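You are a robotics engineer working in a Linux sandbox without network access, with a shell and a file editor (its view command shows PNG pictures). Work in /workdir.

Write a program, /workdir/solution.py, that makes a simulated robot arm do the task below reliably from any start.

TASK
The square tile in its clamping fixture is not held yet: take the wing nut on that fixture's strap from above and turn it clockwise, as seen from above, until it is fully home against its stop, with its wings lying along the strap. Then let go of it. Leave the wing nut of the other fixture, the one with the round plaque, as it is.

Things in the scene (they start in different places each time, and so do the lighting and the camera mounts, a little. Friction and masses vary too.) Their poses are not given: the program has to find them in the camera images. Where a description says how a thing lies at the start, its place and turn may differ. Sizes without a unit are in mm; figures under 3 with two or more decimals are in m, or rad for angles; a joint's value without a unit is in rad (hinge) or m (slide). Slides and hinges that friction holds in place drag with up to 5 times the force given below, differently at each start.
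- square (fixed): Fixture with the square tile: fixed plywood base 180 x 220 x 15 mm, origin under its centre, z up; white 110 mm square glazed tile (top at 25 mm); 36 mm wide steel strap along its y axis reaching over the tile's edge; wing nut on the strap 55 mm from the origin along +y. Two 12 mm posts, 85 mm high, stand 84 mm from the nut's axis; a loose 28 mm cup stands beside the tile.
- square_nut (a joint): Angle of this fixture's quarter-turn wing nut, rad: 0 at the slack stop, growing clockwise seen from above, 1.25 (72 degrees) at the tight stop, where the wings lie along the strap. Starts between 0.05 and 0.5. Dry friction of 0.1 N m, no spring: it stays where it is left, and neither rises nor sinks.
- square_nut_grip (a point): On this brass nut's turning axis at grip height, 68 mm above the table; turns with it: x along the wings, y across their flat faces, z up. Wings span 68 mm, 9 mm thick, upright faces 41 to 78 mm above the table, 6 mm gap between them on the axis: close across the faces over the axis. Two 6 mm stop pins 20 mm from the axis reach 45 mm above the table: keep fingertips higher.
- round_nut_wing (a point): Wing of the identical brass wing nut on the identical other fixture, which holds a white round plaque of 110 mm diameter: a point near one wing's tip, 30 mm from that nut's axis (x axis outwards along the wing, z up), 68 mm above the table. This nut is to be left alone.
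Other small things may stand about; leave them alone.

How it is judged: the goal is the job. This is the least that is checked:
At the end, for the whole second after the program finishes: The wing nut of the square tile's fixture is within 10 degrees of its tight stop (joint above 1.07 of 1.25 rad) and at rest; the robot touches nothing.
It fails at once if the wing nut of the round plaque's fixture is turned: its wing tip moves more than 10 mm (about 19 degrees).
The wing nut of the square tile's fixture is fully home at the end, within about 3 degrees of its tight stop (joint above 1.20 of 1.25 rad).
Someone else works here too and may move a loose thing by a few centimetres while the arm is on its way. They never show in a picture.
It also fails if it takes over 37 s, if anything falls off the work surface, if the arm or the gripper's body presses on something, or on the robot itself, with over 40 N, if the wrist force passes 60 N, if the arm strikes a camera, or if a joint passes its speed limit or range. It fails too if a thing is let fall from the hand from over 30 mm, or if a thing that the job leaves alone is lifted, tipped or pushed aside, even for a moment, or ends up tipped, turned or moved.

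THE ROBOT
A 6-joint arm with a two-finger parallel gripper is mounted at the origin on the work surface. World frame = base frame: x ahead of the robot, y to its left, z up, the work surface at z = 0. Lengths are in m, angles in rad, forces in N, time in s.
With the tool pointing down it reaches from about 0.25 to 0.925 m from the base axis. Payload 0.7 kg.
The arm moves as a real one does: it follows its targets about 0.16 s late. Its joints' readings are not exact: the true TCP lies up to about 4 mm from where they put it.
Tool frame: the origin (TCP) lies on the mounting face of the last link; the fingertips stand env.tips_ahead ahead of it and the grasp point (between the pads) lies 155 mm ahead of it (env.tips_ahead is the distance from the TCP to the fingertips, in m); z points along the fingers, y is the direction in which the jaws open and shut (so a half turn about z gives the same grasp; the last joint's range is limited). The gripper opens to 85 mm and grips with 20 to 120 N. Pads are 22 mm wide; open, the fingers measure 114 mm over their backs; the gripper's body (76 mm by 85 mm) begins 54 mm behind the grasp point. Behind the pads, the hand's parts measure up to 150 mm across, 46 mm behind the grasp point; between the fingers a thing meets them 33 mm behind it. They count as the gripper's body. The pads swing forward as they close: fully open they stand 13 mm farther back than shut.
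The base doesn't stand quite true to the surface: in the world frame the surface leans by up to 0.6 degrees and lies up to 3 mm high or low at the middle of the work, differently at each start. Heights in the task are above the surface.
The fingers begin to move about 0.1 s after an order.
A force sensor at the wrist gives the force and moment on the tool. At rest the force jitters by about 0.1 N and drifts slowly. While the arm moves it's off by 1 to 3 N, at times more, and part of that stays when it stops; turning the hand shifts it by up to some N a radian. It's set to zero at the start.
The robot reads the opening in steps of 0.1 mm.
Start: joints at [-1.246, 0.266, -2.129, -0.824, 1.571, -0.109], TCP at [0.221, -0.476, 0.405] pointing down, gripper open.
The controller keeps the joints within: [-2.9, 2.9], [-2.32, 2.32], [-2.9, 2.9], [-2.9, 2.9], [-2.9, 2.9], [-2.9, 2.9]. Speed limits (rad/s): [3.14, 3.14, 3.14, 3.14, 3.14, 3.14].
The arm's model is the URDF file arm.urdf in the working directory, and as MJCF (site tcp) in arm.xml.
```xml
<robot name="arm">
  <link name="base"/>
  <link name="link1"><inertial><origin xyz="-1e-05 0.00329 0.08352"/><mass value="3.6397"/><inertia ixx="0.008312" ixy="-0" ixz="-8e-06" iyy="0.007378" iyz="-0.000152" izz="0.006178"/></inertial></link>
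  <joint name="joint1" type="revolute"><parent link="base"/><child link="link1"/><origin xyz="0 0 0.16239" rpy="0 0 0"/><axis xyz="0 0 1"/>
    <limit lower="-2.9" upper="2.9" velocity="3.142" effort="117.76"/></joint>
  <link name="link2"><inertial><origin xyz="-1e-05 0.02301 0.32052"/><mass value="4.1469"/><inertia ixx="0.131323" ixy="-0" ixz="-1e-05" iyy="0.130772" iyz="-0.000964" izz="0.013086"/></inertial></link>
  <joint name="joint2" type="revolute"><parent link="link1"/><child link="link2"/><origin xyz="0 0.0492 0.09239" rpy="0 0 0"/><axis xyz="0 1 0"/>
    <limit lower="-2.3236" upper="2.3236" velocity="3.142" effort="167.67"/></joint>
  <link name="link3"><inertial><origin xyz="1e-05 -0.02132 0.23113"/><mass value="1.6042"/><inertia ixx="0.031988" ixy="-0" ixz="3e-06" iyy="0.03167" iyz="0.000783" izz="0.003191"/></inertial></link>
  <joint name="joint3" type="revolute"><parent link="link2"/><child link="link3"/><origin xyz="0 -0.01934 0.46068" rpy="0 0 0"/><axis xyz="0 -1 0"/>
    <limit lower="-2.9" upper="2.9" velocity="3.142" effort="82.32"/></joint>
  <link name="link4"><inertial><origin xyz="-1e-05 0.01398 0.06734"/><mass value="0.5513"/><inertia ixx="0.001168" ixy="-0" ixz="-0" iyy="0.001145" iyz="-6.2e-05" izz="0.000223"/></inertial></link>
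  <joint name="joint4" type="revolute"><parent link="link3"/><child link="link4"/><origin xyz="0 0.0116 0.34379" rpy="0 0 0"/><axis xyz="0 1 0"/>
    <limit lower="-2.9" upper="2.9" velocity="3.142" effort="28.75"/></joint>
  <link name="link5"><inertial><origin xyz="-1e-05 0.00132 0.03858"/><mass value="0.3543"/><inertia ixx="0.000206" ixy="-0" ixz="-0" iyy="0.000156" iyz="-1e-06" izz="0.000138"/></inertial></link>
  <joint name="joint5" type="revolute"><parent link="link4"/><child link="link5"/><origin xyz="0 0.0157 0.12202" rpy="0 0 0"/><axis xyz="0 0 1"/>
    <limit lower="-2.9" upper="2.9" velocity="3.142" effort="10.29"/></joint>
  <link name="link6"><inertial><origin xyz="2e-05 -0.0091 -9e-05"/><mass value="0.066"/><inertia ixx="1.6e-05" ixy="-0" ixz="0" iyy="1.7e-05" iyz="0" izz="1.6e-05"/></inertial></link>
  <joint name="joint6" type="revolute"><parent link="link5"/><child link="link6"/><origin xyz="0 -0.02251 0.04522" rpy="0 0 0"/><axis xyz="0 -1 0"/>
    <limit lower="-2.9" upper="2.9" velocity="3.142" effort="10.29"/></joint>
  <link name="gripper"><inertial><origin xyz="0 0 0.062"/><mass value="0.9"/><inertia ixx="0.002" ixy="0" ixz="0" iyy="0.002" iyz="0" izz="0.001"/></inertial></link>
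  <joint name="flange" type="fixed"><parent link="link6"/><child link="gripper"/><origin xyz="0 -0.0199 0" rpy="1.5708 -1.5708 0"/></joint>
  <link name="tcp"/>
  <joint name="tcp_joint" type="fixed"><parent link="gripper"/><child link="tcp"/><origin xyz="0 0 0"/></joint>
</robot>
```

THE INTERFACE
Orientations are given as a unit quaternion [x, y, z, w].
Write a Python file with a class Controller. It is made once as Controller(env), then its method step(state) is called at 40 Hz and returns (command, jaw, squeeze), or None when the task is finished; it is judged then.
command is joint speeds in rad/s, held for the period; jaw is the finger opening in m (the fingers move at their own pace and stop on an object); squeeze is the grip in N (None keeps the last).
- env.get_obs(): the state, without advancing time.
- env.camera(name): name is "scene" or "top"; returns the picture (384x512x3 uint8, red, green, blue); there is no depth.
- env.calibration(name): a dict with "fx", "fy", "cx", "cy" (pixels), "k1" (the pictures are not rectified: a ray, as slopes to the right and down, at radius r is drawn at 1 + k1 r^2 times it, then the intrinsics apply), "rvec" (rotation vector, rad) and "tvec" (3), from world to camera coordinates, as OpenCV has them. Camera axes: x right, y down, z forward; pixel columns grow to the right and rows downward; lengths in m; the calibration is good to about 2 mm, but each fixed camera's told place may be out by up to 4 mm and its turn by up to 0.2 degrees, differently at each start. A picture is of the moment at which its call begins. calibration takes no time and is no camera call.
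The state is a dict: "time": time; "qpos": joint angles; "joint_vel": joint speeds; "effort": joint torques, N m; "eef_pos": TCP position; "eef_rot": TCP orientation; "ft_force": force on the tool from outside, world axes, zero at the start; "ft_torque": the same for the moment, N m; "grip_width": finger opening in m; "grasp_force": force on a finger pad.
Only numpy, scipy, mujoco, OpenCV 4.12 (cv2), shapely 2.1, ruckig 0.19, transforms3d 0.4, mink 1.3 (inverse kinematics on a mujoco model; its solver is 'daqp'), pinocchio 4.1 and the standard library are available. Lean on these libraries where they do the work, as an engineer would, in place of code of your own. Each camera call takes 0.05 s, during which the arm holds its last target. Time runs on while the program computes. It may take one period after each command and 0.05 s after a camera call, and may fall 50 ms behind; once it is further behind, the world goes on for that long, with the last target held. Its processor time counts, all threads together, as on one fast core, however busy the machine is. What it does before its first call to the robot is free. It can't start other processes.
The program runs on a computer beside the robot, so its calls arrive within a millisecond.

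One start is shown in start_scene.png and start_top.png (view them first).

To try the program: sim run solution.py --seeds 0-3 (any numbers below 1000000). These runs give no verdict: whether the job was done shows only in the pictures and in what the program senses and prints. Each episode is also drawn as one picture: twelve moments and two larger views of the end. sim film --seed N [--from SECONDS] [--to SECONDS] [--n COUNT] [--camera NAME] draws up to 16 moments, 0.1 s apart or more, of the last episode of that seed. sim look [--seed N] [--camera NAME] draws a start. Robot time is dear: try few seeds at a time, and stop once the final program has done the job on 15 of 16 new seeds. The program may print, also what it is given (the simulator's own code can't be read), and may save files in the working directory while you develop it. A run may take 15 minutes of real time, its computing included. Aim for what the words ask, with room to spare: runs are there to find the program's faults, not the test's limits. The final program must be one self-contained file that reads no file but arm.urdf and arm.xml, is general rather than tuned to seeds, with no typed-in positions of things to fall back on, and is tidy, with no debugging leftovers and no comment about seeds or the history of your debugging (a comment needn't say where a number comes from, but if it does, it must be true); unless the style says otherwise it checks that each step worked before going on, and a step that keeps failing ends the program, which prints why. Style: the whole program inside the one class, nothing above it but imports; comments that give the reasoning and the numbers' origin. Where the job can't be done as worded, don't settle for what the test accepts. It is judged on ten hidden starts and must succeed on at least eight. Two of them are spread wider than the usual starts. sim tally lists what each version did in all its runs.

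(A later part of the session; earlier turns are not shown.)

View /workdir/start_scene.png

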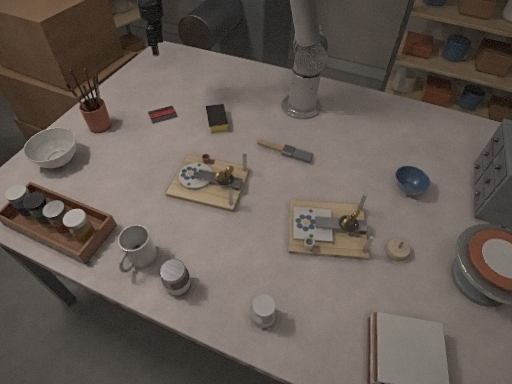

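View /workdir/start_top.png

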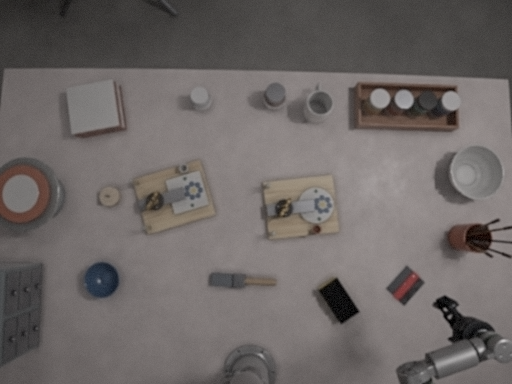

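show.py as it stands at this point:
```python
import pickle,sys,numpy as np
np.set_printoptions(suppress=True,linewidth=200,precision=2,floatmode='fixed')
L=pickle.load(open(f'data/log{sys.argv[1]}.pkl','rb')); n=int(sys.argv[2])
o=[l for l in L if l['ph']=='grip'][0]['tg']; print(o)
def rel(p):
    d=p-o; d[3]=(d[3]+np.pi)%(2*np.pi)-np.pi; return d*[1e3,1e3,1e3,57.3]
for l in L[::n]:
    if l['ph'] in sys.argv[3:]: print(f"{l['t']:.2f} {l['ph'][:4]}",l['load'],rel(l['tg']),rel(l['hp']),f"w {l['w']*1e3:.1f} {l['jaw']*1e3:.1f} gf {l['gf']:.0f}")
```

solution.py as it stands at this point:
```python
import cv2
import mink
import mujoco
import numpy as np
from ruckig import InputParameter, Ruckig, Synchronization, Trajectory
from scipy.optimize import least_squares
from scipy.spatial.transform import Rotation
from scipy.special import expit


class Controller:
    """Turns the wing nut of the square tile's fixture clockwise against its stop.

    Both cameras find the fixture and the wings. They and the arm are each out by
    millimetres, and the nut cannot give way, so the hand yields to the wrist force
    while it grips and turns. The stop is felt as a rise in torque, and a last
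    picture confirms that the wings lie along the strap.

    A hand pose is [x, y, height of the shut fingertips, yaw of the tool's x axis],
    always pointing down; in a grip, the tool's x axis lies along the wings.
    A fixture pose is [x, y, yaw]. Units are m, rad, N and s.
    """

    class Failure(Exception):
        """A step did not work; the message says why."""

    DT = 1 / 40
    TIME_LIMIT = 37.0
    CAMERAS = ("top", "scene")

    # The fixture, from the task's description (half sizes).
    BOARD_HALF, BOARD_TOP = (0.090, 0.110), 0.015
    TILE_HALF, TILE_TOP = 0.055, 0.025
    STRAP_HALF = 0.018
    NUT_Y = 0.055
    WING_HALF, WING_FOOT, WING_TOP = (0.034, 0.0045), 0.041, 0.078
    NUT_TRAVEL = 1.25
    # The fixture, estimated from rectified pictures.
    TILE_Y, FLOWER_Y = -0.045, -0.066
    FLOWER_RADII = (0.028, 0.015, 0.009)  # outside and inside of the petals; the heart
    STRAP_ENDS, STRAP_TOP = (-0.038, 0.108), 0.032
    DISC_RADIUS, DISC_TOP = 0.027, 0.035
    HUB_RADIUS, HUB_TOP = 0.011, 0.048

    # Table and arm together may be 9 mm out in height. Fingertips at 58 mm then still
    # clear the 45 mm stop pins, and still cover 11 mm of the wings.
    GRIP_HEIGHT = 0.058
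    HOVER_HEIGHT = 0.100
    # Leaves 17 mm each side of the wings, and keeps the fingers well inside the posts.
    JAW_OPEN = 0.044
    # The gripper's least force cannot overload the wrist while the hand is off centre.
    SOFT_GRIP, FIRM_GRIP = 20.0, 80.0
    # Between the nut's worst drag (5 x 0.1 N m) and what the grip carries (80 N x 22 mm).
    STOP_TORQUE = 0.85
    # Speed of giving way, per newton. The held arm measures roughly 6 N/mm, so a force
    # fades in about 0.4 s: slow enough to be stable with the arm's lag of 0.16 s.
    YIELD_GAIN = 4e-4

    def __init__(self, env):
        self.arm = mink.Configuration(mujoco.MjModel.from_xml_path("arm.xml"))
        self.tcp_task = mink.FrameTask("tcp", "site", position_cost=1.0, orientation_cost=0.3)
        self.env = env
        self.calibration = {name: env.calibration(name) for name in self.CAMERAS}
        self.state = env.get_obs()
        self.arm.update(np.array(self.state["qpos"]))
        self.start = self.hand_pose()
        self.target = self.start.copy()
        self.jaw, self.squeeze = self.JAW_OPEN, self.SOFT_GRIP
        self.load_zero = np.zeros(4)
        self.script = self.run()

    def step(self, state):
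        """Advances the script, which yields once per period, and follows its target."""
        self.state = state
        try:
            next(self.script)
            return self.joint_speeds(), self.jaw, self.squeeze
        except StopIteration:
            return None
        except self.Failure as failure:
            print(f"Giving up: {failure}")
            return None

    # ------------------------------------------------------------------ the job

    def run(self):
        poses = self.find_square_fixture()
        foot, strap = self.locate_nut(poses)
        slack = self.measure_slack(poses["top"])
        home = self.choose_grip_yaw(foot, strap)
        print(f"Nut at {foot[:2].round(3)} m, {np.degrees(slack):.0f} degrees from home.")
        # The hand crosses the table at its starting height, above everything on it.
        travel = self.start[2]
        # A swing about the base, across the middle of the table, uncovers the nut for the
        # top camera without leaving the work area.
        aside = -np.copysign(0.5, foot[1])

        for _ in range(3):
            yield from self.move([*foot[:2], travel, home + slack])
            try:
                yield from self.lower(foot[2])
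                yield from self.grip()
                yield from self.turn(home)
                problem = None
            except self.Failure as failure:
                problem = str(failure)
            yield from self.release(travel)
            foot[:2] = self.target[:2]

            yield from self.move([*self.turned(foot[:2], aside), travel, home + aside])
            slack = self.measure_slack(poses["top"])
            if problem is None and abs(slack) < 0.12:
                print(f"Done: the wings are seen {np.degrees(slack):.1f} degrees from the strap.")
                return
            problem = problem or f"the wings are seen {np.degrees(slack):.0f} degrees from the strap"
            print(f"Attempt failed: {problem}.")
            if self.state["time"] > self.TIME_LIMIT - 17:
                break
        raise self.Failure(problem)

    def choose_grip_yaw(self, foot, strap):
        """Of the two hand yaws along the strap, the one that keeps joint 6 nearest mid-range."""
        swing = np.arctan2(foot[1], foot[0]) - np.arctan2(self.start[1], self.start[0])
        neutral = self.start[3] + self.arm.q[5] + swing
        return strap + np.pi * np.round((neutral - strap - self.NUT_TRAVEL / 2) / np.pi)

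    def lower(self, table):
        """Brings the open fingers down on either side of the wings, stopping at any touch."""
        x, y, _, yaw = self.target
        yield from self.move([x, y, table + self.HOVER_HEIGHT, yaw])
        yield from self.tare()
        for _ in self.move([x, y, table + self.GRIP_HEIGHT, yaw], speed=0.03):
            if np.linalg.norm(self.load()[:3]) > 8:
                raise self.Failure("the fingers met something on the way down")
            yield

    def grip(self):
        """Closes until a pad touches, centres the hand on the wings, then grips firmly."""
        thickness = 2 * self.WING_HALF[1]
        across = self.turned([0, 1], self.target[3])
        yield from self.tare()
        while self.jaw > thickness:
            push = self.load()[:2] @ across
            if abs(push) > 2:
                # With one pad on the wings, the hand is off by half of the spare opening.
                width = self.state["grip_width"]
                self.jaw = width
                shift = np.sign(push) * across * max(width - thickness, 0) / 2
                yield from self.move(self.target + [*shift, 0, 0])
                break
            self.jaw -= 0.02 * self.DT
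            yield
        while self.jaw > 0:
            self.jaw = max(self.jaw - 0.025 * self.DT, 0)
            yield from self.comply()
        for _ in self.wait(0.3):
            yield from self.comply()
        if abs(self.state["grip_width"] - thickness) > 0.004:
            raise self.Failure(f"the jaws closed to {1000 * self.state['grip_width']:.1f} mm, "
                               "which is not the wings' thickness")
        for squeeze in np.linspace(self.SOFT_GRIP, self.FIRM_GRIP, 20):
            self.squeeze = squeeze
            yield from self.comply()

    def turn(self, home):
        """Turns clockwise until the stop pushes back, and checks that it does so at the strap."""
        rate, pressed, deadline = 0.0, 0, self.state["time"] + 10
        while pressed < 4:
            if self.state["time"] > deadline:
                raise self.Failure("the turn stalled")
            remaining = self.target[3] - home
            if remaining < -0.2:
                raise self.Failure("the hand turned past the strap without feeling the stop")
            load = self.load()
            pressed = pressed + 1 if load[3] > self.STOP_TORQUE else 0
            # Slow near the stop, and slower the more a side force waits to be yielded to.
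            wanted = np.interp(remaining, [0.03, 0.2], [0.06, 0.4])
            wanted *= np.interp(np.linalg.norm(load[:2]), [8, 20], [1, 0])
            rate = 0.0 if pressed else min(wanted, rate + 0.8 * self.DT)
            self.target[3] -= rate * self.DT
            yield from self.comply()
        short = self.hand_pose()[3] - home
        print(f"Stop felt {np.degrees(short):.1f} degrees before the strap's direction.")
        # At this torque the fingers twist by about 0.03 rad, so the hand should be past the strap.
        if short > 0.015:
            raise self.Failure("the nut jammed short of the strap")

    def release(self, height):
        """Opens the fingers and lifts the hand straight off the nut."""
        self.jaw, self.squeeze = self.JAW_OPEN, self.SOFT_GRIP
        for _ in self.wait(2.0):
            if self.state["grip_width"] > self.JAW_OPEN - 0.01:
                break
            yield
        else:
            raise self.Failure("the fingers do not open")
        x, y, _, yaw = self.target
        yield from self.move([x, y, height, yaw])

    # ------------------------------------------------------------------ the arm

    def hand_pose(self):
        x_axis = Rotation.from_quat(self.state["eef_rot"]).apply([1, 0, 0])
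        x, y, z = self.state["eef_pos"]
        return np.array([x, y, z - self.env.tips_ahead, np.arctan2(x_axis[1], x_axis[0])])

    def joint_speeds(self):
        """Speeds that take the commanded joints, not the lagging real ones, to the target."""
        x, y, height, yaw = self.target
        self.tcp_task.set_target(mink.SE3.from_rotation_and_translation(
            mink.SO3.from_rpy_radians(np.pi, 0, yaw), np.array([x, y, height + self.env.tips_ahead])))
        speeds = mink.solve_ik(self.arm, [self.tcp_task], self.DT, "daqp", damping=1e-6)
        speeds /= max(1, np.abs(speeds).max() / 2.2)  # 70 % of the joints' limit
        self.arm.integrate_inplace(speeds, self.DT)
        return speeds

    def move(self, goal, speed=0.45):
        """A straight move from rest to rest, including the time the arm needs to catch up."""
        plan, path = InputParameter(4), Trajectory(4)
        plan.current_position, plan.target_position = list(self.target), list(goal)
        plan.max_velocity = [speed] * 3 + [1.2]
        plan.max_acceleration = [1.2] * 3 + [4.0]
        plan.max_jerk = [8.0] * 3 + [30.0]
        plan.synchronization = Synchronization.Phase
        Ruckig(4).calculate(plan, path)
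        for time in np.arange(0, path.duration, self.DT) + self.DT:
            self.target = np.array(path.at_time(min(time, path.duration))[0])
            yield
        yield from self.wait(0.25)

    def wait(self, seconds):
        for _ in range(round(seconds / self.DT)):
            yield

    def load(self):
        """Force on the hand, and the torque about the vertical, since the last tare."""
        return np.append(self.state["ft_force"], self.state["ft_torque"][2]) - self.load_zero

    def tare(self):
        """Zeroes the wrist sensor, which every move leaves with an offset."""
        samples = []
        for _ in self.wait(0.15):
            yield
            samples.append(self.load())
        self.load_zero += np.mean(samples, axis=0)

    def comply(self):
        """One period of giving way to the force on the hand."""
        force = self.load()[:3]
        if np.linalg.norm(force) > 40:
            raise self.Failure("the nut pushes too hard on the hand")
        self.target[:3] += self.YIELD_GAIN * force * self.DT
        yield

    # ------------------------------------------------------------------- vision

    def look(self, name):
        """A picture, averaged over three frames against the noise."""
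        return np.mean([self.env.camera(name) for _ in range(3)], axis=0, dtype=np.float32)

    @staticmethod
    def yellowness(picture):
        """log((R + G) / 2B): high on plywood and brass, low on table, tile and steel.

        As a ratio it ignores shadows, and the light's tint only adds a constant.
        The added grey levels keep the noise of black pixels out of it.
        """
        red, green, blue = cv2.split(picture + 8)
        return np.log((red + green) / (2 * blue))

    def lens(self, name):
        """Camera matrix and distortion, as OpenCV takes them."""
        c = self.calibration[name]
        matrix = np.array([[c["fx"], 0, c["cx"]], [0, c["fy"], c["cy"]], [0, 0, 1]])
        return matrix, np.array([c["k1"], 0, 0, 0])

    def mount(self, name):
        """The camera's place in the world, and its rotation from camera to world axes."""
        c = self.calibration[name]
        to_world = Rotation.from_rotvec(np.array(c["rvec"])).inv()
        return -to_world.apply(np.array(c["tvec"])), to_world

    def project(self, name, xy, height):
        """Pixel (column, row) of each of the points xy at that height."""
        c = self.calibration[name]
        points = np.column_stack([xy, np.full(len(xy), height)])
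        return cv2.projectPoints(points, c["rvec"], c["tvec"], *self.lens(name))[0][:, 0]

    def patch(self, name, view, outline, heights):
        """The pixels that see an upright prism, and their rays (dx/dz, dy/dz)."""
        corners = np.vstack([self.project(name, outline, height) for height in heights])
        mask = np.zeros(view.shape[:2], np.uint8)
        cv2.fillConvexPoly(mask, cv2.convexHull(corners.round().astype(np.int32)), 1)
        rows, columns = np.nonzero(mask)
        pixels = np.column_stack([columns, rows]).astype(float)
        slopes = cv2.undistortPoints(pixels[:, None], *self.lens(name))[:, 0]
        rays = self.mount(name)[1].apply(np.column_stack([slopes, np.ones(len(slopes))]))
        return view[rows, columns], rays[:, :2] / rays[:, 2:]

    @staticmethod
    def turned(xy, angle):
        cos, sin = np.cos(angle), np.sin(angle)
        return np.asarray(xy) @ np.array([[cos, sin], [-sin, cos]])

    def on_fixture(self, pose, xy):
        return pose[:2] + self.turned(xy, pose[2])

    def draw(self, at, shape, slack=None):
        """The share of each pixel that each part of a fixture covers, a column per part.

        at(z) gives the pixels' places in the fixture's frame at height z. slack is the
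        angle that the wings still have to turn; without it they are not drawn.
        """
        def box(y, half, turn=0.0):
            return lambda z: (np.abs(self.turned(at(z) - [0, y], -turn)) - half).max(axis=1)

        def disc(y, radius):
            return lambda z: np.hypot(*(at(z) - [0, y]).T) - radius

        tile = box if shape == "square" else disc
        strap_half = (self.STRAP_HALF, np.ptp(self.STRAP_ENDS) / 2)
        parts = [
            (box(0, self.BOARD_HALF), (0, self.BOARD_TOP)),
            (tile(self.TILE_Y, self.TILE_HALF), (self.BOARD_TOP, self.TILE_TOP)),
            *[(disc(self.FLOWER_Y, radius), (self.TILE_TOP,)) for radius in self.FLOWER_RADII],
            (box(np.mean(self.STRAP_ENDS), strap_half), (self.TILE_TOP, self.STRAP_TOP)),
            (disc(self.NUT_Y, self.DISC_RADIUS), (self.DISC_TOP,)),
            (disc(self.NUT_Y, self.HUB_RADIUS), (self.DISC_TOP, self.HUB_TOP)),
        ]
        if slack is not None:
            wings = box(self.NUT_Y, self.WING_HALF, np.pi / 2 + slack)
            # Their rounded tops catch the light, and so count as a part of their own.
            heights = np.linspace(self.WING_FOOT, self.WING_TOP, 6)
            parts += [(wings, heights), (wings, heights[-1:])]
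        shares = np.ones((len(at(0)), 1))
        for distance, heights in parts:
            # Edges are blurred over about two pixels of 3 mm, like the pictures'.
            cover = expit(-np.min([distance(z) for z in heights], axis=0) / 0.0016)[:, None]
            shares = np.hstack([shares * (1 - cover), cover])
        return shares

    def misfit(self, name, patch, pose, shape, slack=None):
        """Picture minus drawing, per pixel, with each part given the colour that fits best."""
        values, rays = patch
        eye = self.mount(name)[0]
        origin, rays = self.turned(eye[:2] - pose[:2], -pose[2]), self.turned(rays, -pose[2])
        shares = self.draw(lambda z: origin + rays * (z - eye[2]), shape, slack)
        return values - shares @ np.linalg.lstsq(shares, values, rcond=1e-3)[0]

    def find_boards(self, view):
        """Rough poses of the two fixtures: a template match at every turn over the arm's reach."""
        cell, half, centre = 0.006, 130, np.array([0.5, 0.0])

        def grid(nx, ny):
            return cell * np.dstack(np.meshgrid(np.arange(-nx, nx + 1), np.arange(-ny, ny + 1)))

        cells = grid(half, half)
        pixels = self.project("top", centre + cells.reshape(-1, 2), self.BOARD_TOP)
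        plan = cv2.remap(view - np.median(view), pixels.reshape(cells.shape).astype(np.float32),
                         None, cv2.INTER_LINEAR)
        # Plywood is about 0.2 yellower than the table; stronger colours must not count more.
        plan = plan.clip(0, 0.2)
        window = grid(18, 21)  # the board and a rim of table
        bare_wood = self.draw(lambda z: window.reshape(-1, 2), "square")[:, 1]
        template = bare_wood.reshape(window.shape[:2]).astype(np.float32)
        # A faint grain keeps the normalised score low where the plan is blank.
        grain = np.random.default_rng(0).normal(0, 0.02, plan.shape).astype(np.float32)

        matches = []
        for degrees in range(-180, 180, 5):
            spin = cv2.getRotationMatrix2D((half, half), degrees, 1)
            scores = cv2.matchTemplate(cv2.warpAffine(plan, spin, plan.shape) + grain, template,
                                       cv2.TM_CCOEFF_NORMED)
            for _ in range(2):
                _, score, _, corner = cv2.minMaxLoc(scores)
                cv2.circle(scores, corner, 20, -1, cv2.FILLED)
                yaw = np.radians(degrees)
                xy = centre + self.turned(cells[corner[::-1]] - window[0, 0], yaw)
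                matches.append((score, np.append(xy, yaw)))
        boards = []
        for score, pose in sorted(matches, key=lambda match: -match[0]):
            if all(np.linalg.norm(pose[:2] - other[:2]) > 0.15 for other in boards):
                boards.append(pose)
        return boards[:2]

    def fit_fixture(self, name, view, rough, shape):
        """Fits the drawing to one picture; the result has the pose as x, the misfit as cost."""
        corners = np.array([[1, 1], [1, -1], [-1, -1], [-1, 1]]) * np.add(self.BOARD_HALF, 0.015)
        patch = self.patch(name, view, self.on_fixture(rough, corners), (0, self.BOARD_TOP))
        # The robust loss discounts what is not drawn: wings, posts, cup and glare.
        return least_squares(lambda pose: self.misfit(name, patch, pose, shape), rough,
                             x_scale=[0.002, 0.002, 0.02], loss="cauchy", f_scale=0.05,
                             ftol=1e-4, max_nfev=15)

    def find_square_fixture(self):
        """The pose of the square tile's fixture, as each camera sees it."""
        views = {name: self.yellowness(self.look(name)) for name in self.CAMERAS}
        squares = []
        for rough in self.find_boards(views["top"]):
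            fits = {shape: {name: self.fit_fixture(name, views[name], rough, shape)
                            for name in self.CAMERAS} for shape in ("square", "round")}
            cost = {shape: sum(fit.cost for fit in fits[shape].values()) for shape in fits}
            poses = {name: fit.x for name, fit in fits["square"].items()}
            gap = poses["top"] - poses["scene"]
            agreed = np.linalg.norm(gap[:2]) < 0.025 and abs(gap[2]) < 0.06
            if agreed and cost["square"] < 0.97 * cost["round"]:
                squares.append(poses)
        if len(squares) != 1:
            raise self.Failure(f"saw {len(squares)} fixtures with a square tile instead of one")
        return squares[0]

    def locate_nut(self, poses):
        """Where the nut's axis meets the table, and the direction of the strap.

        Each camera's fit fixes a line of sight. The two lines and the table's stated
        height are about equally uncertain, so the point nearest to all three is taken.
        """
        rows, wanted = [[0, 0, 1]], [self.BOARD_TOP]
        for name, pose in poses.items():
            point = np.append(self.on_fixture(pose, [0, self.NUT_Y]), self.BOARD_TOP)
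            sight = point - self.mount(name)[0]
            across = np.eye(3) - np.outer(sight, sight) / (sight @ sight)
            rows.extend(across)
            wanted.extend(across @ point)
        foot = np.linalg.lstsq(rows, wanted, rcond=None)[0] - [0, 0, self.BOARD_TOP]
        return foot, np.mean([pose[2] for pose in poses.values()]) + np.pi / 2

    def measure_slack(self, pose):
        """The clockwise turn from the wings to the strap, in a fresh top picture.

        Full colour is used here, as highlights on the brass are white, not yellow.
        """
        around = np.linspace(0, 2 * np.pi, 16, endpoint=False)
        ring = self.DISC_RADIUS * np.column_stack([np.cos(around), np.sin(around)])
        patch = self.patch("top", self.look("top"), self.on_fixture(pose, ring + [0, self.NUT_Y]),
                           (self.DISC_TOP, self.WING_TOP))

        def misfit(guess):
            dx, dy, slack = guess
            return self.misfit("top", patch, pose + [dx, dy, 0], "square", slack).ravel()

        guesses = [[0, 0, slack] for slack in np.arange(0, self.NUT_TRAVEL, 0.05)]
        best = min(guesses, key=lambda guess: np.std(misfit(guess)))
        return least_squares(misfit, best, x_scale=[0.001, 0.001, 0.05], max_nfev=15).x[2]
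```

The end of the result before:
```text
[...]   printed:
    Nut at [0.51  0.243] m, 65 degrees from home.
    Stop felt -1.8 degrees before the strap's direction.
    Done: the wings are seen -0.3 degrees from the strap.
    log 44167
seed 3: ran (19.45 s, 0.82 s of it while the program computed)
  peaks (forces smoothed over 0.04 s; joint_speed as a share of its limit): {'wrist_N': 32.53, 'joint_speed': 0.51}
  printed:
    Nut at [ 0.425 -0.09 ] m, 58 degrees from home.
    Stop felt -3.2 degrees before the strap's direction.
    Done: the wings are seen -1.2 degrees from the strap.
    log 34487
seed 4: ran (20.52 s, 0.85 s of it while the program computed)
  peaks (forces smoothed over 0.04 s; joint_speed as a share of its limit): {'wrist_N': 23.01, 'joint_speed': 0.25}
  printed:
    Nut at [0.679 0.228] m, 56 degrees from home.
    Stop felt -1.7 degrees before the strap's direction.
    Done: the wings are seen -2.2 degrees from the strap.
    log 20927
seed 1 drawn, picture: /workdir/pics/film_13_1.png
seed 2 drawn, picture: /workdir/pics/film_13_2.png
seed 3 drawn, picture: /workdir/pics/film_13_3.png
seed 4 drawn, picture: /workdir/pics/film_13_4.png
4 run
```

```bash
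cd /workdir; python3 show.py 34487 4 grip turn | tail -n +9;  python3 show.py 44167 4 grip turn | tail -n +9 | head -40; python3 show.py 87957 8 turn
```

```text
6.67 grip [-0.00  0.15  0.15 -0.01] [0.00 0.00 0.00 0.00] [0.24 0.06 0.39 0.02] w 34.6 32.0 gf 0
6.78 grip [0.01 0.24 0.16 0.02] [0.00 0.00 0.00 0.00] [0.24 0.06 0.41 0.01] w 32.6 30.0 gf 0
6.88 grip [-0.05  0.18  0.15  0.00] [0.00 0.00 0.00 0.00] [0.24 0.07 0.41 0.01] w 30.6 28.0 gf 0
6.97 grip [-0.03  0.23  0.04  0.00] [0.00 0.00 0.00 0.00] [0.24 0.05 0.40 0.01] w 28.6 26.0 gf 0
7.08 grip [-0.06  0.12  0.13  0.02] [0.00 0.00 0.00 0.00] [0.25 0.06 0.43 0.02] w 26.6 24.0 gf 0
7.17 grip [-0.13  0.10  0.11  0.00] [0.00 0.00 0.00 0.00] [0.23 0.06 0.41 0.01] w 24.6 22.0 gf 0
7.28 grip [-0.07  0.19  0.11 -0.00] [0.00 0.00 0.00 0.00] [0.25 0.06 0.43 0.02] w 22.6 20.0 gf 0
7.38 grip [-0.15  0.10  0.26 -0.00] [0.00 0.00 0.00 0.00] [0.24 0.06 0.41 0.01] w 20.7 18.0 gf 0
7.47 grip [-0.03  0.14  0.08 -0.00] [0.00 0.00 0.00 0.00] [0.24 0.06 0.41 0.01] w 18.6 16.0 gf 0
7.58 grip [-0.06  0.12  0.11 -0.01] [0.00 0.00 0.00 0.00] [0.24 0.06 0.42 0.01] w 16.6 14.0 gf 0
7.67 grip [0.86 5.51 1.74 0.04] [0.04 0.17 0.00 0.00] [0.25 0.14 0.42 0.02] w 14.6 15.1 gf 3
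7.78 grip [ 0.41 -0.54 -0.23 -0.00] [0.56 2.36 0.00 0.00] [0.19 0.14 0.42 0.01] w 14.7 15.1 gf 1
7.88 grip [ 0.45  0.16  0.26 -0.01] [0.70 2.98 0.00 0.00] [ 0.18  0.22  0.41 -0.09] w 15.1 15.1 gf 0
7.97 grip [-0.20  0.26 -0.11 -0.01] [0.70 2.98 0.00 0.00] [ 0.37  1.21  0.41 -0.13] w 15.1 15.1 gf 0
8.07 grip [-0.03 -0.13  0.23  0.00] [0.70 2.98 0.00 0.00] [ 0.53  1.96  0.42 -0.09] w 15.1 15.1 gf 0
8.18 grip [-0.18 -0.35 -0.17 -0.01] [ 0.70  2.97 -0.00  0.00] [ 0.62  2.38  0.41 -0.06] w 15.1 13.9 gf 0
8.28 grip [-0.41 -0.00 -0.06  0.00] [ 0.68  2.97 -0.01  0.00] [ 0.68  2.64  0.42 -0.03] w 14.6 11.4 gf 0
8.38 grip [-0.20 -0.29 -0.05 -0.01] [ 0.68  2.96 -0.01  0.00] [ 0.71  2.78  0.42 -0.02] w 12.1 8.9 gf 0
8.47 grip [0.26 1.63 0.23 0.03] [ 0.67  2.96 -0.01  0.00] [ 0.72  2.89  0.42 -0.00] w 9.6 6.4 gf 1
8.57 grip [-0.66  1.23  3.49  0.13] [0.67 3.06 0.09 0.00] [0.79 3.13 0.44 0.03] w 8.4 3.9 gf 21
8.68 grip [-0.70  1.33  3.44  0.13] [0.64 3.11 0.23 0.00] [0.78 3.13 0.45 0.03] w 8.4 1.4 gf 21
8.78 grip [-0.73  1.36  3.50  0.14] [0.61 3.16 0.37 0.00] [0.77 3.13 0.44 0.03] w 8.4 0.0 gf 21
8.88 grip [-0.81  1.17  3.52  0.15] [0.58 3.21 0.51 0.00] [0.79 3.13 0.44 0.02] w 8.4 0.0 gf 21
8.97 grip [-0.83  1.29  3.63  0.15] [0.55 3.26 0.65 0.00] [0.79 3.13 0.46 0.01] w 8.4 0.0 gf 21
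9.07 grip [-0.74  1.41  3.49  0.16] [0.52 3.32 0.79 0.00] [ 0.79  3.14  0.44 -0.00] w 8.4 0.0 gf 21
9.18 grip [-0.70  1.34  6.22  0.16] [0.50 3.37 1.00 0.00] [0.79 3.15 0.44 0.00] w 8.2 0.0 gf 30
9.28 grip [-1.39  1.46  8.58  0.17] [0.46 3.43 1.31 0.00] [ 0.79  3.13  0.47 -0.00] w 7.8 0.0 gf 42
9.38 grip [-1.86  1.85 10.61  0.18] [0.39 3.50 1.71 0.00] [ 0.79  3.14  0.50 -0.00] w 7.6 0.0 gf 55
9.47 grip [2.57 0.19 4.35 0.18] [0.42 3.53 1.99 0.00] [ 0.79  3.12  0.62 -0.02] w 7.2 0.0 gf 67
9.57 turn [ 8.13 -1.51 -2.17  0.20] [ 0.65  3.50  2.02 -0.03] [ 0.79  3.13  0.72 -0.02] w 6.8 0.0 gf 79
9.68 turn [11.95 -2.81 -6.40  0.24] [ 1.09  3.40  1.79 -0.43] [ 0.79  3.14  0.78 -0.04] w 6.8 0.0 gf 79
9.78 turn [ 9.41 -3.34 -3.27  0.31] [ 1.53  3.28  1.59 -1.29] [ 0.89  3.18  0.75 -0.23] w 6.8 0.0 gf 79
9.88 turn [ 6.67 -3.44  0.05  0.41] [ 1.84  3.15  1.54 -2.61] [ 0.99  3.25  0.70 -0.76] w 6.8 0.0 gf 80
9.97 turn [ 4.11 -3.71  3.22  0.42] [ 2.05  3.01  1.64 -4.38] [ 1.10  3.17  0.68 -1.75] w 6.8 0.0 gf 80
10.07 turn [ 2.29 -3.62  6.42  0.44] [ 2.16  2.87  1.85 -6.59] [ 1.18  3.10  0.65 -3.18] w 6.8 0.0 gf 80
10.18 turn [ 1.58 -6.57  4.20  0.47] [ 2.23  2.65  2.05 -8.88] [ 1.26  3.00  0.66 -5.06] w 6.8 0.0 gf 80
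10.28 turn [ 2.03 -9.28  2.54  0.49] [  2.31   2.32   2.18 -11.04] [ 1.36  2.90  0.66 -7.19] w 6.8 0.0 gf 80
10.38 turn [  0.55 -10.09   1.36   0.51] [  2.34   1.91   2.25 -12.92] [ 1.43  2.80  0.69 -9.35] w 6.8 0.0 gf 80
10.47 turn [ -0.49 -12.79   1.13   0.52] [  2.33   1.44   2.29 -14.46] [  1.47   2.72   0.69 -11.33] w 6.8 0.0 gf 80
10.57 turn [ -0.95 -13.92   1.09   0.54] [  2.29   0.90   2.35 -15.72] [  1.50   2.66   0.67 -13.05] w 6.8 0.0 gf 80
10.68 turn [ -1.73 -15.59   0.62   0.55] [  2.24   0.30   2.38 -16.63] [  1.50   2.62   0.67 -14.45] w 6.8 0.0 gf 80
10.78 turn [ -1.68 -14.15   0.98   0.53] [  2.18  -0.31   2.42 -17.49] [  1.49   2.43   0.68 -15.56] w 6.8 0.0 gf 80
10.88 turn [ -0.82 -11.13   1.98   0.51] [  2.14  -0.79   2.49 -18.79] [  1.43   2.15   0.67 -16.48] w 6.8 0.0 gf 80
10.97 turn [-0.48 -9.82  1.70  0.50] [  2.10  -1.19   2.57 -20.54] [  1.36   1.89   0.66 -17.56] w 6.8 0.0 gf 80
11.07 turn [-0.96 -8.91  1.09  0.50] [  2.07  -1.57   2.63 -22.54] [  1.29   1.58   0.67 -19.00] w 6.8 0.0 gf 80
11.18 turn [-1.20 -8.61  1.49  0.49] [  2.03  -1.93   2.69 -24.63] [  1.21   1.26   0.67 -20.77] w 6.8 0.0 gf 80
11.28 turn [-2.27 -8.47  1.51  0.50] [  1.96  -2.27   2.77 -26.79] [  1.11   0.95   0.65 -22.75] w 6.8 0.0 gf 80
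11.38 turn [-2.82 -7.99  3.05  0.48] [  1.84  -2.61   2.86 -28.92] [  1.00   0.62   0.65 -24.84] w 6.8 0.0 gf 80
11.47 turn [-5.20 -7.93  2.60  0.50] [  1.67  -2.93   2.96 -30.98] [  0.89   0.30   0.64 -26.95] w 6.8 0.0 gf 80
11.57 turn [-6.17 -7.06  3.74  0.50] [  1.45  -3.23   3.10 -33.01] [  0.78  -0.02   0.62 -29.05] w 6.8 0.0 gf 80
11.68 turn [-7.20 -7.31  3.44  0.50] [  1.19  -3.52   3.23 -34.97] [  0.67  -0.32   0.62 -31.10] w 6.8 0.0 gf 80
11.78 turn [-8.87 -6.56  3.21  0.50] [  0.87  -3.78   3.36 -36.83] [  0.55  -0.63   0.62 -33.11] w 6.8 0.0 gf 80
11.88 turn [-9.73 -5.02  3.34  0.49] [  0.49  -4.00   3.48 -38.54] [  0.44  -0.90   0.61 -35.02] w 6.8 0.0 gf 80
11.97 turn [-11.91  -4.47   3.30   0.50] [  0.05  -4.18   3.62 -40.08] [  0.33  -1.19   0.60 -36.81] w 6.8 0.0 gf 81
12.07 turn [-9.29 -5.80  0.65  0.49] [ -0.36  -4.39   3.68 -41.70] [  0.09  -1.42   0.62 -38.48] w 6.8 0.0 gf 80
12.18 turn [-7.72 -5.34  0.65  0.48] [ -0.69  -4.60   3.71 -43.63] [ -0.12  -1.65   0.64 -40.09] w 6.8 0.0 gf 80
12.28 turn [-7.16 -5.20  0.89  0.48] [ -0.99  -4.81   3.73 -45.67] [ -0.34  -1.89   0.64 -41.85] w 6.8 0.0 gf 80
12.38 turn [-6.87 -4.96  0.82  0.49] [ -1.27  -5.02   3.76 -47.81] [ -0.56  -2.10   0.63 -43.78] w 6.8 0.0 gf 80
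12.47 turn [-6.78 -5.72  0.60  0.48] [ -1.52  -5.24   3.79 -49.66] [ -0.81  -2.34   0.63 -45.84] w 6.8 0.0 gf 80
12.57 turn [-5.72 -4.85 -0.03  0.48] [ -1.76  -5.45   3.81 -51.20] [ -1.08  -2.53   0.63 -47.82] w 6.8 0.0 gf 80
12.68 turn [-5.94 -4.87  0.19  0.47] [ -2.00  -5.66   3.82 -52.47] [ -1.32  -2.72   0.63 -49.56] w 6.8 0.0 gf 80
12.78 turn [-5.77 -4.64  0.02  0.48] [ -2.24  -5.85   3.83 -53.51] [ -1.55  -2.90   0.63 -51.02] w 6.8 0.0 gf 80
12.88 turn [-5.43 -4.16 -0.65  0.47] [ -2.46  -6.02   3.81 -54.36] [ -1.76  -3.05   0.64 -52.24] w 6.8 0.0 gf 80
12.97 turn [-4.23 -3.65 -1.89  0.45] [ -2.64  -6.17   3.75 -55.05] [ -1.95  -3.19   0.62 -53.23] w 6.8 0.0 gf 80
13.07 turn [-4.13 -3.85 -2.46  0.45] [ -2.81  -6.32   3.66 -55.61] [ -2.11  -3.30   0.65 -54.04] w 6.8 0.0 gf 80
13.18 turn [-3.37 -3.19 -3.93  0.44] [ -2.96  -6.46   3.53 -56.07] [ -2.27  -3.40   0.65 -54.70] w 6.8 0.0 gf 79
13.28 turn [-3.02 -3.27 -9.79  0.43] [ -3.10  -6.59   3.25 -56.44] [ -2.55  -3.74   0.72 -55.30] w 6.8 0.0 gf 79
13.38 turn [ -0.13   0.95 -16.72   0.40] [ -3.16  -6.61   2.69 -56.78] [ -2.96  -4.32   0.79 -55.85] w 6.7 0.0 gf 78
13.47 turn [  1.39   4.64 -25.67   0.38] [ -3.14  -6.48   1.80 -57.13] [ -3.31  -4.71   0.85 -56.31] w 6.7 0.0 gf 78
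13.57 turn [  2.70   5.86 -34.03   0.36] [ -3.05  -6.25   0.55 -57.47] [ -3.56  -4.83   0.93 -56.70] w 6.7 0.0 gf 78
13.68 turn [ -2.86   6.66 -21.90   0.41] [ -3.06  -6.00  -0.56 -57.82] [ -3.76  -4.75   0.82 -57.05] w 6.7 0.0 gf 79
13.78 turn [-9.31  7.32 -7.86  0.46] [ -3.34  -5.72  -1.07 -58.10] [ -4.13  -4.62   0.69 -57.42] w 6.7 0.0 gf 81
13.88 turn [-11.77   7.22  -1.88   0.48] [ -3.78  -5.42  -1.21 -58.29] [ -4.49  -4.50   0.62 -57.76] w 6.7 0.0 gf 82
13.97 turn [-11.45   6.92  -1.37   0.47] [ -4.25  -5.14  -1.26 -58.47] [ -4.77  -4.41   0.60 -58.03] w 6.7 0.0 gf 82
14.07 turn [-10.29   5.85  -2.78   0.47] [ -4.68  -4.89  -1.34 -58.69] [ -5.00  -4.33   0.63 -58.25] w 6.7 0.0 gf 82
14.18 turn [-8.29  4.63 -4.44  0.45] [ -5.04  -4.68  -1.50 -58.96] [ -5.20  -4.26   0.68 -58.47] w 6.7 0.0 gf 82
14.28 turn [-7.29  4.34 -5.06  0.45] [ -5.35  -4.50  -1.69 -59.28] [ -5.40  -4.19   0.64 -58.72] w 6.7 0.0 gf 81
14.38 turn [-6.64  3.72 -4.36  0.44] [ -5.62  -4.34  -1.88 -59.63] [ -5.60  -4.13   0.64 -59.02] w 6.7 0.0 gf 82
14.47 turn [-6.55  3.20 -3.65  0.44] [ -5.88  -4.21  -2.04 -59.97] [ -5.81  -4.06   0.64 -59.35] w 6.7 0.0 gf 82
14.57 turn [-6.78  2.83 -2.99  0.45] [ -6.15  -4.09  -2.17 -60.31] [ -5.97  -4.01   0.62 -59.69] w 6.7 0.0 gf 82
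14.68 turn [-6.18  2.56 -3.31  0.57] [ -6.40  -3.98  -2.30 -60.66] [ -6.12  -3.96   0.64 -60.02] w 6.7 0.0 gf 82
14.78 turn [-5.47  2.41 -3.10  0.67] [ -6.64  -3.87  -2.42 -61.00] [ -6.26  -3.91   0.61 -60.35] w 6.7 0.0 gf 82
14.88 turn [-4.75  1.92 -2.86  0.75] [ -6.84  -3.80  -2.54 -61.34] [ -6.37  -3.86   0.63 -60.68] w 6.7 0.0 gf 83
14.97 turn [-5.88  3.20  1.44  0.86] [ -7.04  -3.70  -2.59 -61.60] [ -6.49  -3.81   0.58 -61.02] w 6.7 0.0 gf 84
7.51 grip [-0.12  0.09 -0.12 -0.00] [0.00 0.00 0.00 0.00] [0.09 0.27 0.52 0.01] w 34.6 32.0 gf 0
7.61 grip [-0.05  0.16  0.08  0.01] [0.00 0.00 0.00 0.00] [0.08 0.28 0.52 0.01] w 32.6 30.0 gf 0
7.71 grip [-0.26  0.12 -0.09  0.00] [0.00 0.00 0.00 0.00] [0.09 0.27 0.51 0.01] w 30.6 28.0 gf 0
7.81 grip [-0.17  0.07 -0.11  0.01] [0.00 0.00 0.00 0.00] [0.09 0.26 0.50 0.01] w 28.6 26.0 gf 0
7.91 grip [-0.18  0.14 -0.08  0.01] [0.00 0.00 0.00 0.00] [0.08 0.28 0.51 0.01] w 26.6 24.0 gf 0
8.01 grip [-0.14  0.11 -0.00 -0.00] [0.00 0.00 0.00 0.00] [0.10 0.27 0.51 0.01] w 24.6 22.0 gf 0
8.11 grip [-0.14  0.12 -0.01  0.01] [0.00 0.00 0.00 0.00] [0.09 0.28 0.52 0.01] w 22.6 20.0 gf 0
8.21 grip [-0.16  0.08 -0.10 -0.01] [0.00 0.00 0.00 0.00] [0.08 0.29 0.50 0.01] w 20.7 18.0 gf 0
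8.31 grip [-0.06  0.51 -0.17  0.00] [0.00 0.00 0.00 0.00] [0.09 0.26 0.52 0.01] w 18.6 16.0 gf 0
8.41 grip [ 6.35  8.13 -6.77 -0.10] [0.56 1.21 0.00 0.00] [0.16 0.43 0.74 0.01] w 16.6 18.1 gf 5
8.51 grip [ 0.11 -0.32 -0.18  0.02] [1.82 3.92 0.00 0.00] [0.14 0.34 0.59 0.01] w 18.1 18.1 gf 0
8.61 grip [ 0.21 -0.35 -0.14 -0.00] [1.93 4.15 0.00 0.00] [ 0.26  0.43  0.03 -0.07] w 18.1 18.1 gf 0
8.71 grip [-0.11 -0.27 -0.73 -0.00] [1.93 4.15 0.00 0.00] [ 1.08  1.56 -0.35 -0.11] w 18.1 18.1 gf 0
8.81 grip [ 0.16 -0.75  0.03  0.02] [1.93 4.15 0.00 0.00] [ 1.68  2.60 -0.03 -0.09] w 18.1 18.1 gf 0
8.91 grip [-0.02 -0.14 -0.01  0.00] [1.92 4.14 0.00 0.00] [ 1.88  3.27  0.18 -0.05] w 18.1 16.3 gf 0
9.01 grip [-0.23  0.02 -0.03 -0.02] [ 1.92  4.14 -0.01  0.00] [ 1.96  3.69  0.30 -0.03] w 17.0 13.8 gf 0
9.11 grip [-0.20  0.04 -0.07 -0.00] [ 1.92  4.14 -0.01  0.00] [ 2.00  3.93  0.38 -0.01] w 14.5 11.3 gf 0
9.21 grip [-0.11 -0.24 -0.26 -0.00] [ 1.91  4.13 -0.02  0.00] [ 2.03  4.07  0.43 -0.00] w 12.0 8.8 gf 0
9.31 grip [ 0.95  2.08 -1.08 -0.04] [ 1.92  4.14 -0.04  0.00] [2.08 4.17 0.52 0.00] w 9.6 6.3 gf 1
9.41 grip [ 0.01  0.83 -0.52 -0.13] [ 1.92  4.19 -0.07  0.00] [ 2.08  4.31  0.53 -0.01] w 8.4 3.8 gf 21
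9.51 grip [ 0.12  0.75 -0.37 -0.11] [ 1.93  4.22 -0.09  0.00] [ 2.07  4.31  0.53 -0.01] w 8.4 1.3 gf 21
9.61 grip [ 0.07  0.86 -0.39 -0.13] [ 1.93  4.25 -0.10  0.00] [ 2.09  4.30  0.54 -0.01] w 8.4 0.0 gf 21
9.71 grip [ 0.08  0.74 -0.45 -0.11] [ 1.93  4.28 -0.12  0.00] [ 2.09  4.30  0.56 -0.01] w 8.4 0.0 gf 21
9.81 grip [-2.28 -0.01  3.04 -0.11] [ 1.89  4.30 -0.05  0.00] [ 2.12  4.35  0.51 -0.01] w 8.4 0.0 gf 21
9.91 grip [-2.35 -0.13  3.34 -0.13] [1.80 4.29 0.09 0.00] [ 2.11  4.33  0.50 -0.01] w 8.4 0.0 gf 21
10.01 grip [-2.83 -0.18  4.60 -0.11] [1.70 4.29 0.24 0.00] [ 2.13  4.33  0.52 -0.01] w 8.2 0.0 gf 30
10.11 grip [-3.43 -0.49  6.46 -0.12] [1.57 4.27 0.48 0.00] [ 2.13  4.33  0.53 -0.01] w 7.9 0.0 gf 42
10.21 grip [-4.20 -0.82  8.47 -0.11] [1.41 4.24 0.79 0.00] [ 2.14  4.32  0.57 -0.01] w 7.6 0.0 gf 55
10.31 grip [-4.78 -1.13 10.45 -0.11] [1.23 4.20 1.18 0.00] [ 2.13  4.34  0.61 -0.00] w 7.2 0.0 gf 67
10.41 turn [-5.67 -1.39 12.60 -0.11] [ 1.01  4.15  1.65 -0.03] [ 2.14  4.34  0.63 -0.01] w 6.8 0.0 gf 80
10.51 turn [-5.59 -1.46 12.64 -0.06] [ 0.79  4.09  2.16 -0.43] [ 2.13  4.36  0.60 -0.02] w 6.8 0.0 gf 79
10.61 turn [-4.65 -1.39 13.14  0.09] [ 0.59  4.04  2.68 -1.29] [ 2.14  4.34  0.61 -0.20] w 6.8 0.0 gf 79
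10.71 turn [1.66 0.44 5.62 0.12] [ 0.56  4.03  2.99 -2.61] [ 2.09  4.44  0.69 -0.75] w 6.8 0.0 gf 78
10.81 turn [4.74 0.56 0.88 0.11] [ 0.69  4.04  3.11 -4.38] [ 2.08  4.42  0.73 -1.75] w 6.8 0.0 gf 78
10.91 turn [10.49  1.67 -6.54  0.11] [ 1.04  4.10  2.90 -6.36] [ 2.07  4.40  0.81 -3.20] w 6.8 0.0 gf 78
11.01 turn [ 8.81  0.44 -3.62  0.12] [ 1.42  4.14  2.70 -8.35] [ 2.06  4.36  0.77 -4.99] w 6.8 0.0 gf 78
11.11 turn [ 5.72 -0.00 -0.20  0.12] [  1.70   4.15   2.64 -10.63] [ 2.04  4.33  0.76 -6.89] w 6.8 0.0 gf 79
11.21 turn [ 4.48 -2.03  3.35  0.12] [  1.91   4.11   2.70 -12.92] [ 2.02  4.32  0.70 -8.99] w 6.8 0.0 gf 79
11.31 turn [ 0.05 -4.06  7.78  0.14] [  1.96   3.99   2.94 -15.21] [  2.07   4.33   0.64 -11.21] w 6.8 0.0 gf 80
11.41 turn [ 2.10 -4.12  4.84  0.14] [  2.01   3.81   3.13 -17.50] [  2.05   4.30   0.69 -13.47] w 6.8 0.0 gf 80
[ 0.52 -0.14  0.06 -0.62]
9.14 turn [ 11.61  -3.23 -10.09   0.07] [-0.95 -1.95  2.40 -1.03] [-0.26 -0.50  0.81  0.14] w 6.9 0.0 gf 80
9.34 turn [11.19 -2.73 -9.99  0.47] [-0.05 -2.18  1.60 -3.83] [-0.25 -0.50  0.81 -1.11] w 6.9 0.0 gf 80
9.54 turn [ 14.86  -1.29 -11.90   0.51] [ 1.00 -2.35  0.70 -6.37] [-0.20 -0.46  0.83 -3.85] w 6.9 0.0 gf 80
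9.74 turn [10.24  2.47 -8.72  0.50] [ 1.97 -2.28 -0.13 -9.26] [ 0.06 -0.46  0.79 -6.37] w 6.9 0.0 gf 80
9.94 turn [3.90 7.70 1.02 0.51] [  2.41  -1.83  -0.22 -13.57] [ 0.29 -0.46  0.73 -9.62] w 6.9 0.0 gf 82
10.14 turn [ 6.09 10.35  1.19  0.54] [  2.81  -1.06  -0.13 -17.08] [  0.49  -0.40   0.75 -13.78] w 6.9 0.0 gf 82
10.34 turn [ 6.48  9.27 -0.51  0.53] [  3.33  -0.18  -0.08 -19.79] [  0.81  -0.23   0.76 -17.15] w 6.9 0.0 gf 82
10.54 turn [ 5.53  7.21 -2.69  0.52] [  3.81   0.47  -0.21 -23.52] [  1.18   0.09   0.74 -20.22] w 6.9 0.0 gf 82
10.74 turn [ 4.70  6.90 -0.02  0.51] [  4.18   1.03  -0.20 -27.94] [  1.59   0.49   0.72 -24.06] w 6.9 0.0 gf 82
10.94 turn [ 5.75  6.58 -0.59  0.51] [  4.57   1.58  -0.25 -32.35] [  2.05   0.89   0.71 -28.44] w 6.9 0.0 gf 82
11.14 turn [ 6.15  5.10 -2.22  0.50] [  5.03   2.01  -0.35 -36.90] [  2.54   1.24   0.71 -32.89] w 6.9 0.0 gf 82
11.34 turn [ 6.23  5.71 -1.19  0.50] [  5.53   2.43  -0.46 -41.42] [  3.06   1.54   0.71 -37.44] w 6.9 0.0 gf 82
11.54 turn [ 5.53  3.71 -0.98  0.49] [  6.04   2.75  -0.59 -45.73] [  3.60   1.83   0.71 -41.97] w 6.9 0.0 gf 82
11.74 turn [ 6.26  3.28 -0.55  0.49] [  6.50   3.03  -0.67 -48.76] [  4.12   2.02   0.69 -46.04] w 6.9 0.0 gf 82
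11.94 turn [5.50 2.61 0.35 0.49] [  6.94   3.29  -0.66 -50.77] [  4.51   2.18   0.69 -48.95] w 6.9 0.0 gf 82
12.14 turn [4.44 2.77 0.52 0.47] [  7.35   3.49  -0.64 -52.10] [  4.85   2.30   0.66 -50.90] w 6.9 0.0 gf 82
12.34 turn [-2.41  2.54  8.60  0.40] [  7.45   3.74  -0.29 -52.99] [  5.49   2.65   0.59 -52.23] w 6.9 0.0 gf 83
12.54 turn [-1.87  1.73  8.60  0.40] [  7.26   3.89   0.40 -53.68] [  5.65   2.74   0.60 -53.10] w 6.9 0.0 gf 83
12.74 turn [-0.83  1.00  9.14  0.41] [  7.18   4.01   1.11 -54.36] [  5.77   2.74   0.59 -53.81] w 6.9 0.0 gf 83
12.94 turn [ 0.38  1.07 10.03  0.43] [  7.17   4.09   1.86 -55.05] [  5.90   2.73   0.60 -54.50] w 6.9 0.0 gf 83
13.14 turn [ 2.19 -0.05  7.95  0.45] [  7.21   4.14   2.70 -55.74] [  6.08   2.69   0.61 -55.19] w 6.9 0.0 gf 83
13.34 turn [ 7.01 -1.63 -1.26  0.47] [  7.60   4.06   2.95 -56.43] [  6.39   2.57   0.66 -55.91] w 6.9 0.0 gf 82
13.54 turn [ 3.93 -1.91  1.60  0.63] [  8.04   3.91   2.93 -57.11] [  6.69   2.70   0.65 -56.55] w 6.9 0.0 gf 82
13.74 turn [ 3.63 -4.13 -3.54  0.87] [  8.36   3.62   2.74 -57.72] [  7.06   2.79   0.68 -57.22] w 6.9 0.0 gf 82
```

```bash
cd /workdir; python3 - <<'E'
s=open('solution.py').read()
a='''        self.target[:3] += self.YIELD_GAIN * force * self.DT
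'''
s=s.replace(a,a+'''        # The arm ignores small height corrections for a while and then makes them all at once,
        # tugging at the nut, so the target's lead over the real height is bled off in 0.3 s.
        self.target[2] -= (self.target[2] - self.hand_pose()[2]) * self.DT / 0.3
''')
open('solution.py','w').write(s)
E
cat solution.py logtail.txt stress.txt > stress.py; sim run stress.py --seeds 3-5; python3 show.py 34487 8 turn
```

```text
seed 3: ran (19.27 s, 0.82 s of it while the program computed)
  peaks (forces smoothed over 0.04 s; joint_speed as a share of its limit): {'wrist_N': 19.37, 'joint_speed': 0.5}
  printed:
    Nut at [ 0.425 -0.09 ] m, 58 degrees from home.
    Stop felt -3.4 degrees before the strap's direction.
    Done: the wings are seen -1.2 degrees from the strap.
    log 34487
seed 4: ran (20.45 s, 0.85 s of it while the program computed)
  peaks (forces smoothed over 0.04 s; joint_speed as a share of its limit): {'wrist_N': 23.01, 'joint_speed': 0.25}
  printed:
    Nut at [0.679 0.228] m, 56 degrees from home.
    Stop felt -1.6 degrees before the strap's direction.
    Done: the wings are seen -2.5 degrees from the strap.
    log 20927
seed 5: ran (18.97 s, 0.82 s of it while the program computed)
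  peaks (forces smoothed over 0.04 s; joint_speed as a share of its limit): {'wrist_N': 17.84, 'joint_speed': 0.35}
  printed:
    Nut at [ 0.575 -0.204] m, 51 degrees from home.
    Stop felt -3.0 degrees before the strap's direction.
    Done: the wings are seen 1.0 degrees from the strap.
    log 34937
seed 3 drawn, picture: /workdir/pics/film_16_3.png
seed 4 drawn, picture: /workdir/pics/film_16_4.png
seed 5 drawn, picture: /workdir/pics/film_16_5.png
3 run
[ 0.43 -0.09  0.06 -0.23]
9.68 turn [ 2.11 -0.15  6.23  0.23] [ 0.74  3.58  1.34 -0.43] [ 0.79  3.17  0.63 -0.03] w 6.8 0.0 gf 79
9.88 turn [ 2.59 -2.00  6.03  0.40] [ 0.92  3.47  1.32 -2.61] [ 0.81  3.29  0.63 -0.75] w 6.8 0.0 gf 79
10.07 turn [ 3.63 -3.97  5.17  0.44] [ 1.17  3.22  1.30 -6.59] [ 0.82  3.20  0.65 -3.18] w 6.8 0.0 gf 79
10.28 turn [ 3.56 -9.68  5.82  0.48] [  1.43   2.64   1.27 -10.93] [ 0.79  3.07  0.62 -7.18] w 6.8 0.0 gf 80
10.47 turn [ -1.24 -12.32   8.05   0.51] [  1.40   1.79   1.39 -14.48] [  0.86   2.90   0.61 -11.25] w 6.8 0.0 gf 80
10.68 turn [ -2.23 -15.34   6.70   0.54] [  1.27   0.67   1.39 -16.74] [  0.89   2.80   0.60 -14.48] w 6.8 0.0 gf 80
10.88 turn [ -1.92 -10.56   9.10   0.50] [  1.11  -0.37   1.44 -19.05] [  0.78   2.31   0.59 -16.62] w 6.8 0.0 gf 80
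11.07 turn [-2.82 -8.25  8.95  0.50] [  0.93  -1.11   1.52 -22.93] [  0.62   1.75   0.58 -19.28] w 6.8 0.0 gf 80
11.28 turn [-5.67 -7.44 10.57  0.49] [  0.60  -1.73   1.60 -27.16] [  0.43   1.12   0.54 -23.16] w 6.8 0.0 gf 80
11.47 turn [-10.15  -6.14  12.60   0.49] [ -0.03  -2.28   1.74 -30.79] [  0.22   0.48   0.52 -27.24] w 6.8 0.0 gf 81
11.68 turn [-11.43  -5.42  13.99   0.49] [ -0.96  -2.69   1.89 -33.59] [ -0.03  -0.06   0.50 -30.70] w 6.8 0.0 gf 81
11.88 turn [-7.40 -4.88 12.59  0.47] [ -1.70  -3.10   1.88 -37.16] [ -0.42  -0.55   0.52 -33.65] w 6.8 0.0 gf 81
12.07 turn [-6.50 -6.24 10.59  0.47] [ -2.24  -3.51   1.84 -41.52] [ -0.89  -1.03   0.52 -37.42] w 6.8 0.0 gf 80
12.28 turn [-6.46 -5.68 10.42  0.47] [ -2.76  -3.98   1.78 -45.82] [ -1.44  -1.48   0.54 -41.69] w 6.8 0.0 gf 80
12.47 turn [-6.80 -5.94  8.70  0.47] [ -3.27  -4.43   1.67 -49.77] [ -2.01  -1.91   0.55 -45.97] w 6.8 0.0 gf 80
12.68 turn [-5.95 -5.06  7.71  0.46] [ -3.76  -4.86   1.56 -52.53] [ -2.56  -2.29   0.55 -49.67] w 6.8 0.0 gf 80
12.88 turn [-5.18 -4.38  5.55  0.46] [ -4.21  -5.24   1.42 -54.39] [ -3.02  -2.62   0.58 -52.30] w 6.8 0.0 gf 80
13.07 turn [-3.82 -4.08  2.78  0.45] [ -4.53  -5.56   1.20 -55.63] [ -3.38  -2.88   0.59 -54.09] w 6.8 0.0 gf 79
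13.28 turn [-2.06 -3.09 -4.43  0.42] [ -4.78  -5.84   0.87 -56.46] [ -3.87  -3.44   0.66 -55.37] w 6.8 0.0 gf 78
13.47 turn [-0.11  5.06 -7.80  0.39] [ -4.78  -5.72   0.31 -57.15] [ -4.53  -4.32   0.67 -56.34] w 6.8 0.0 gf 79
13.68 turn [-2.43  6.30 -2.50  0.42] [ -4.92  -5.18   0.25 -57.83] [ -4.86  -4.35   0.62 -57.09] w 6.8 0.0 gf 79
13.88 turn [-2.40  4.02 -3.62  0.42] [ -5.13  -4.79   0.29 -58.52] [ -5.03  -4.32   0.64 -57.83] w 6.8 0.0 gf 79
14.07 turn [-3.99  4.68 -2.32  0.42] [ -5.38  -4.44   0.29 -59.21] [ -5.20  -4.28   0.62 -58.56] w 6.8 0.0 gf 79
14.28 turn [-2.65  4.71 -3.71  0.41] [ -5.62  -4.10   0.28 -59.90] [ -5.36  -4.22   0.63 -59.28] w 6.8 0.0 gf 79
14.47 turn [-1.72  4.68 -4.05  0.55] [ -5.79  -3.74   0.25 -60.58] [ -5.52  -4.17   0.63 -59.99] w 6.8 0.0 gf 79
14.68 turn [-1.16  4.95 -4.82  0.76] [ -5.91  -3.35   0.20 -61.27] [ -5.60  -4.15   0.65 -60.69] w 6.8 0.0 gf 80
14.88 turn [ 0.03  5.05 -4.85  0.92] [ -5.96  -2.94   0.16 -61.61] [ -5.67  -4.12   0.65 -61.40] w 6.8 0.0 gf 82
```

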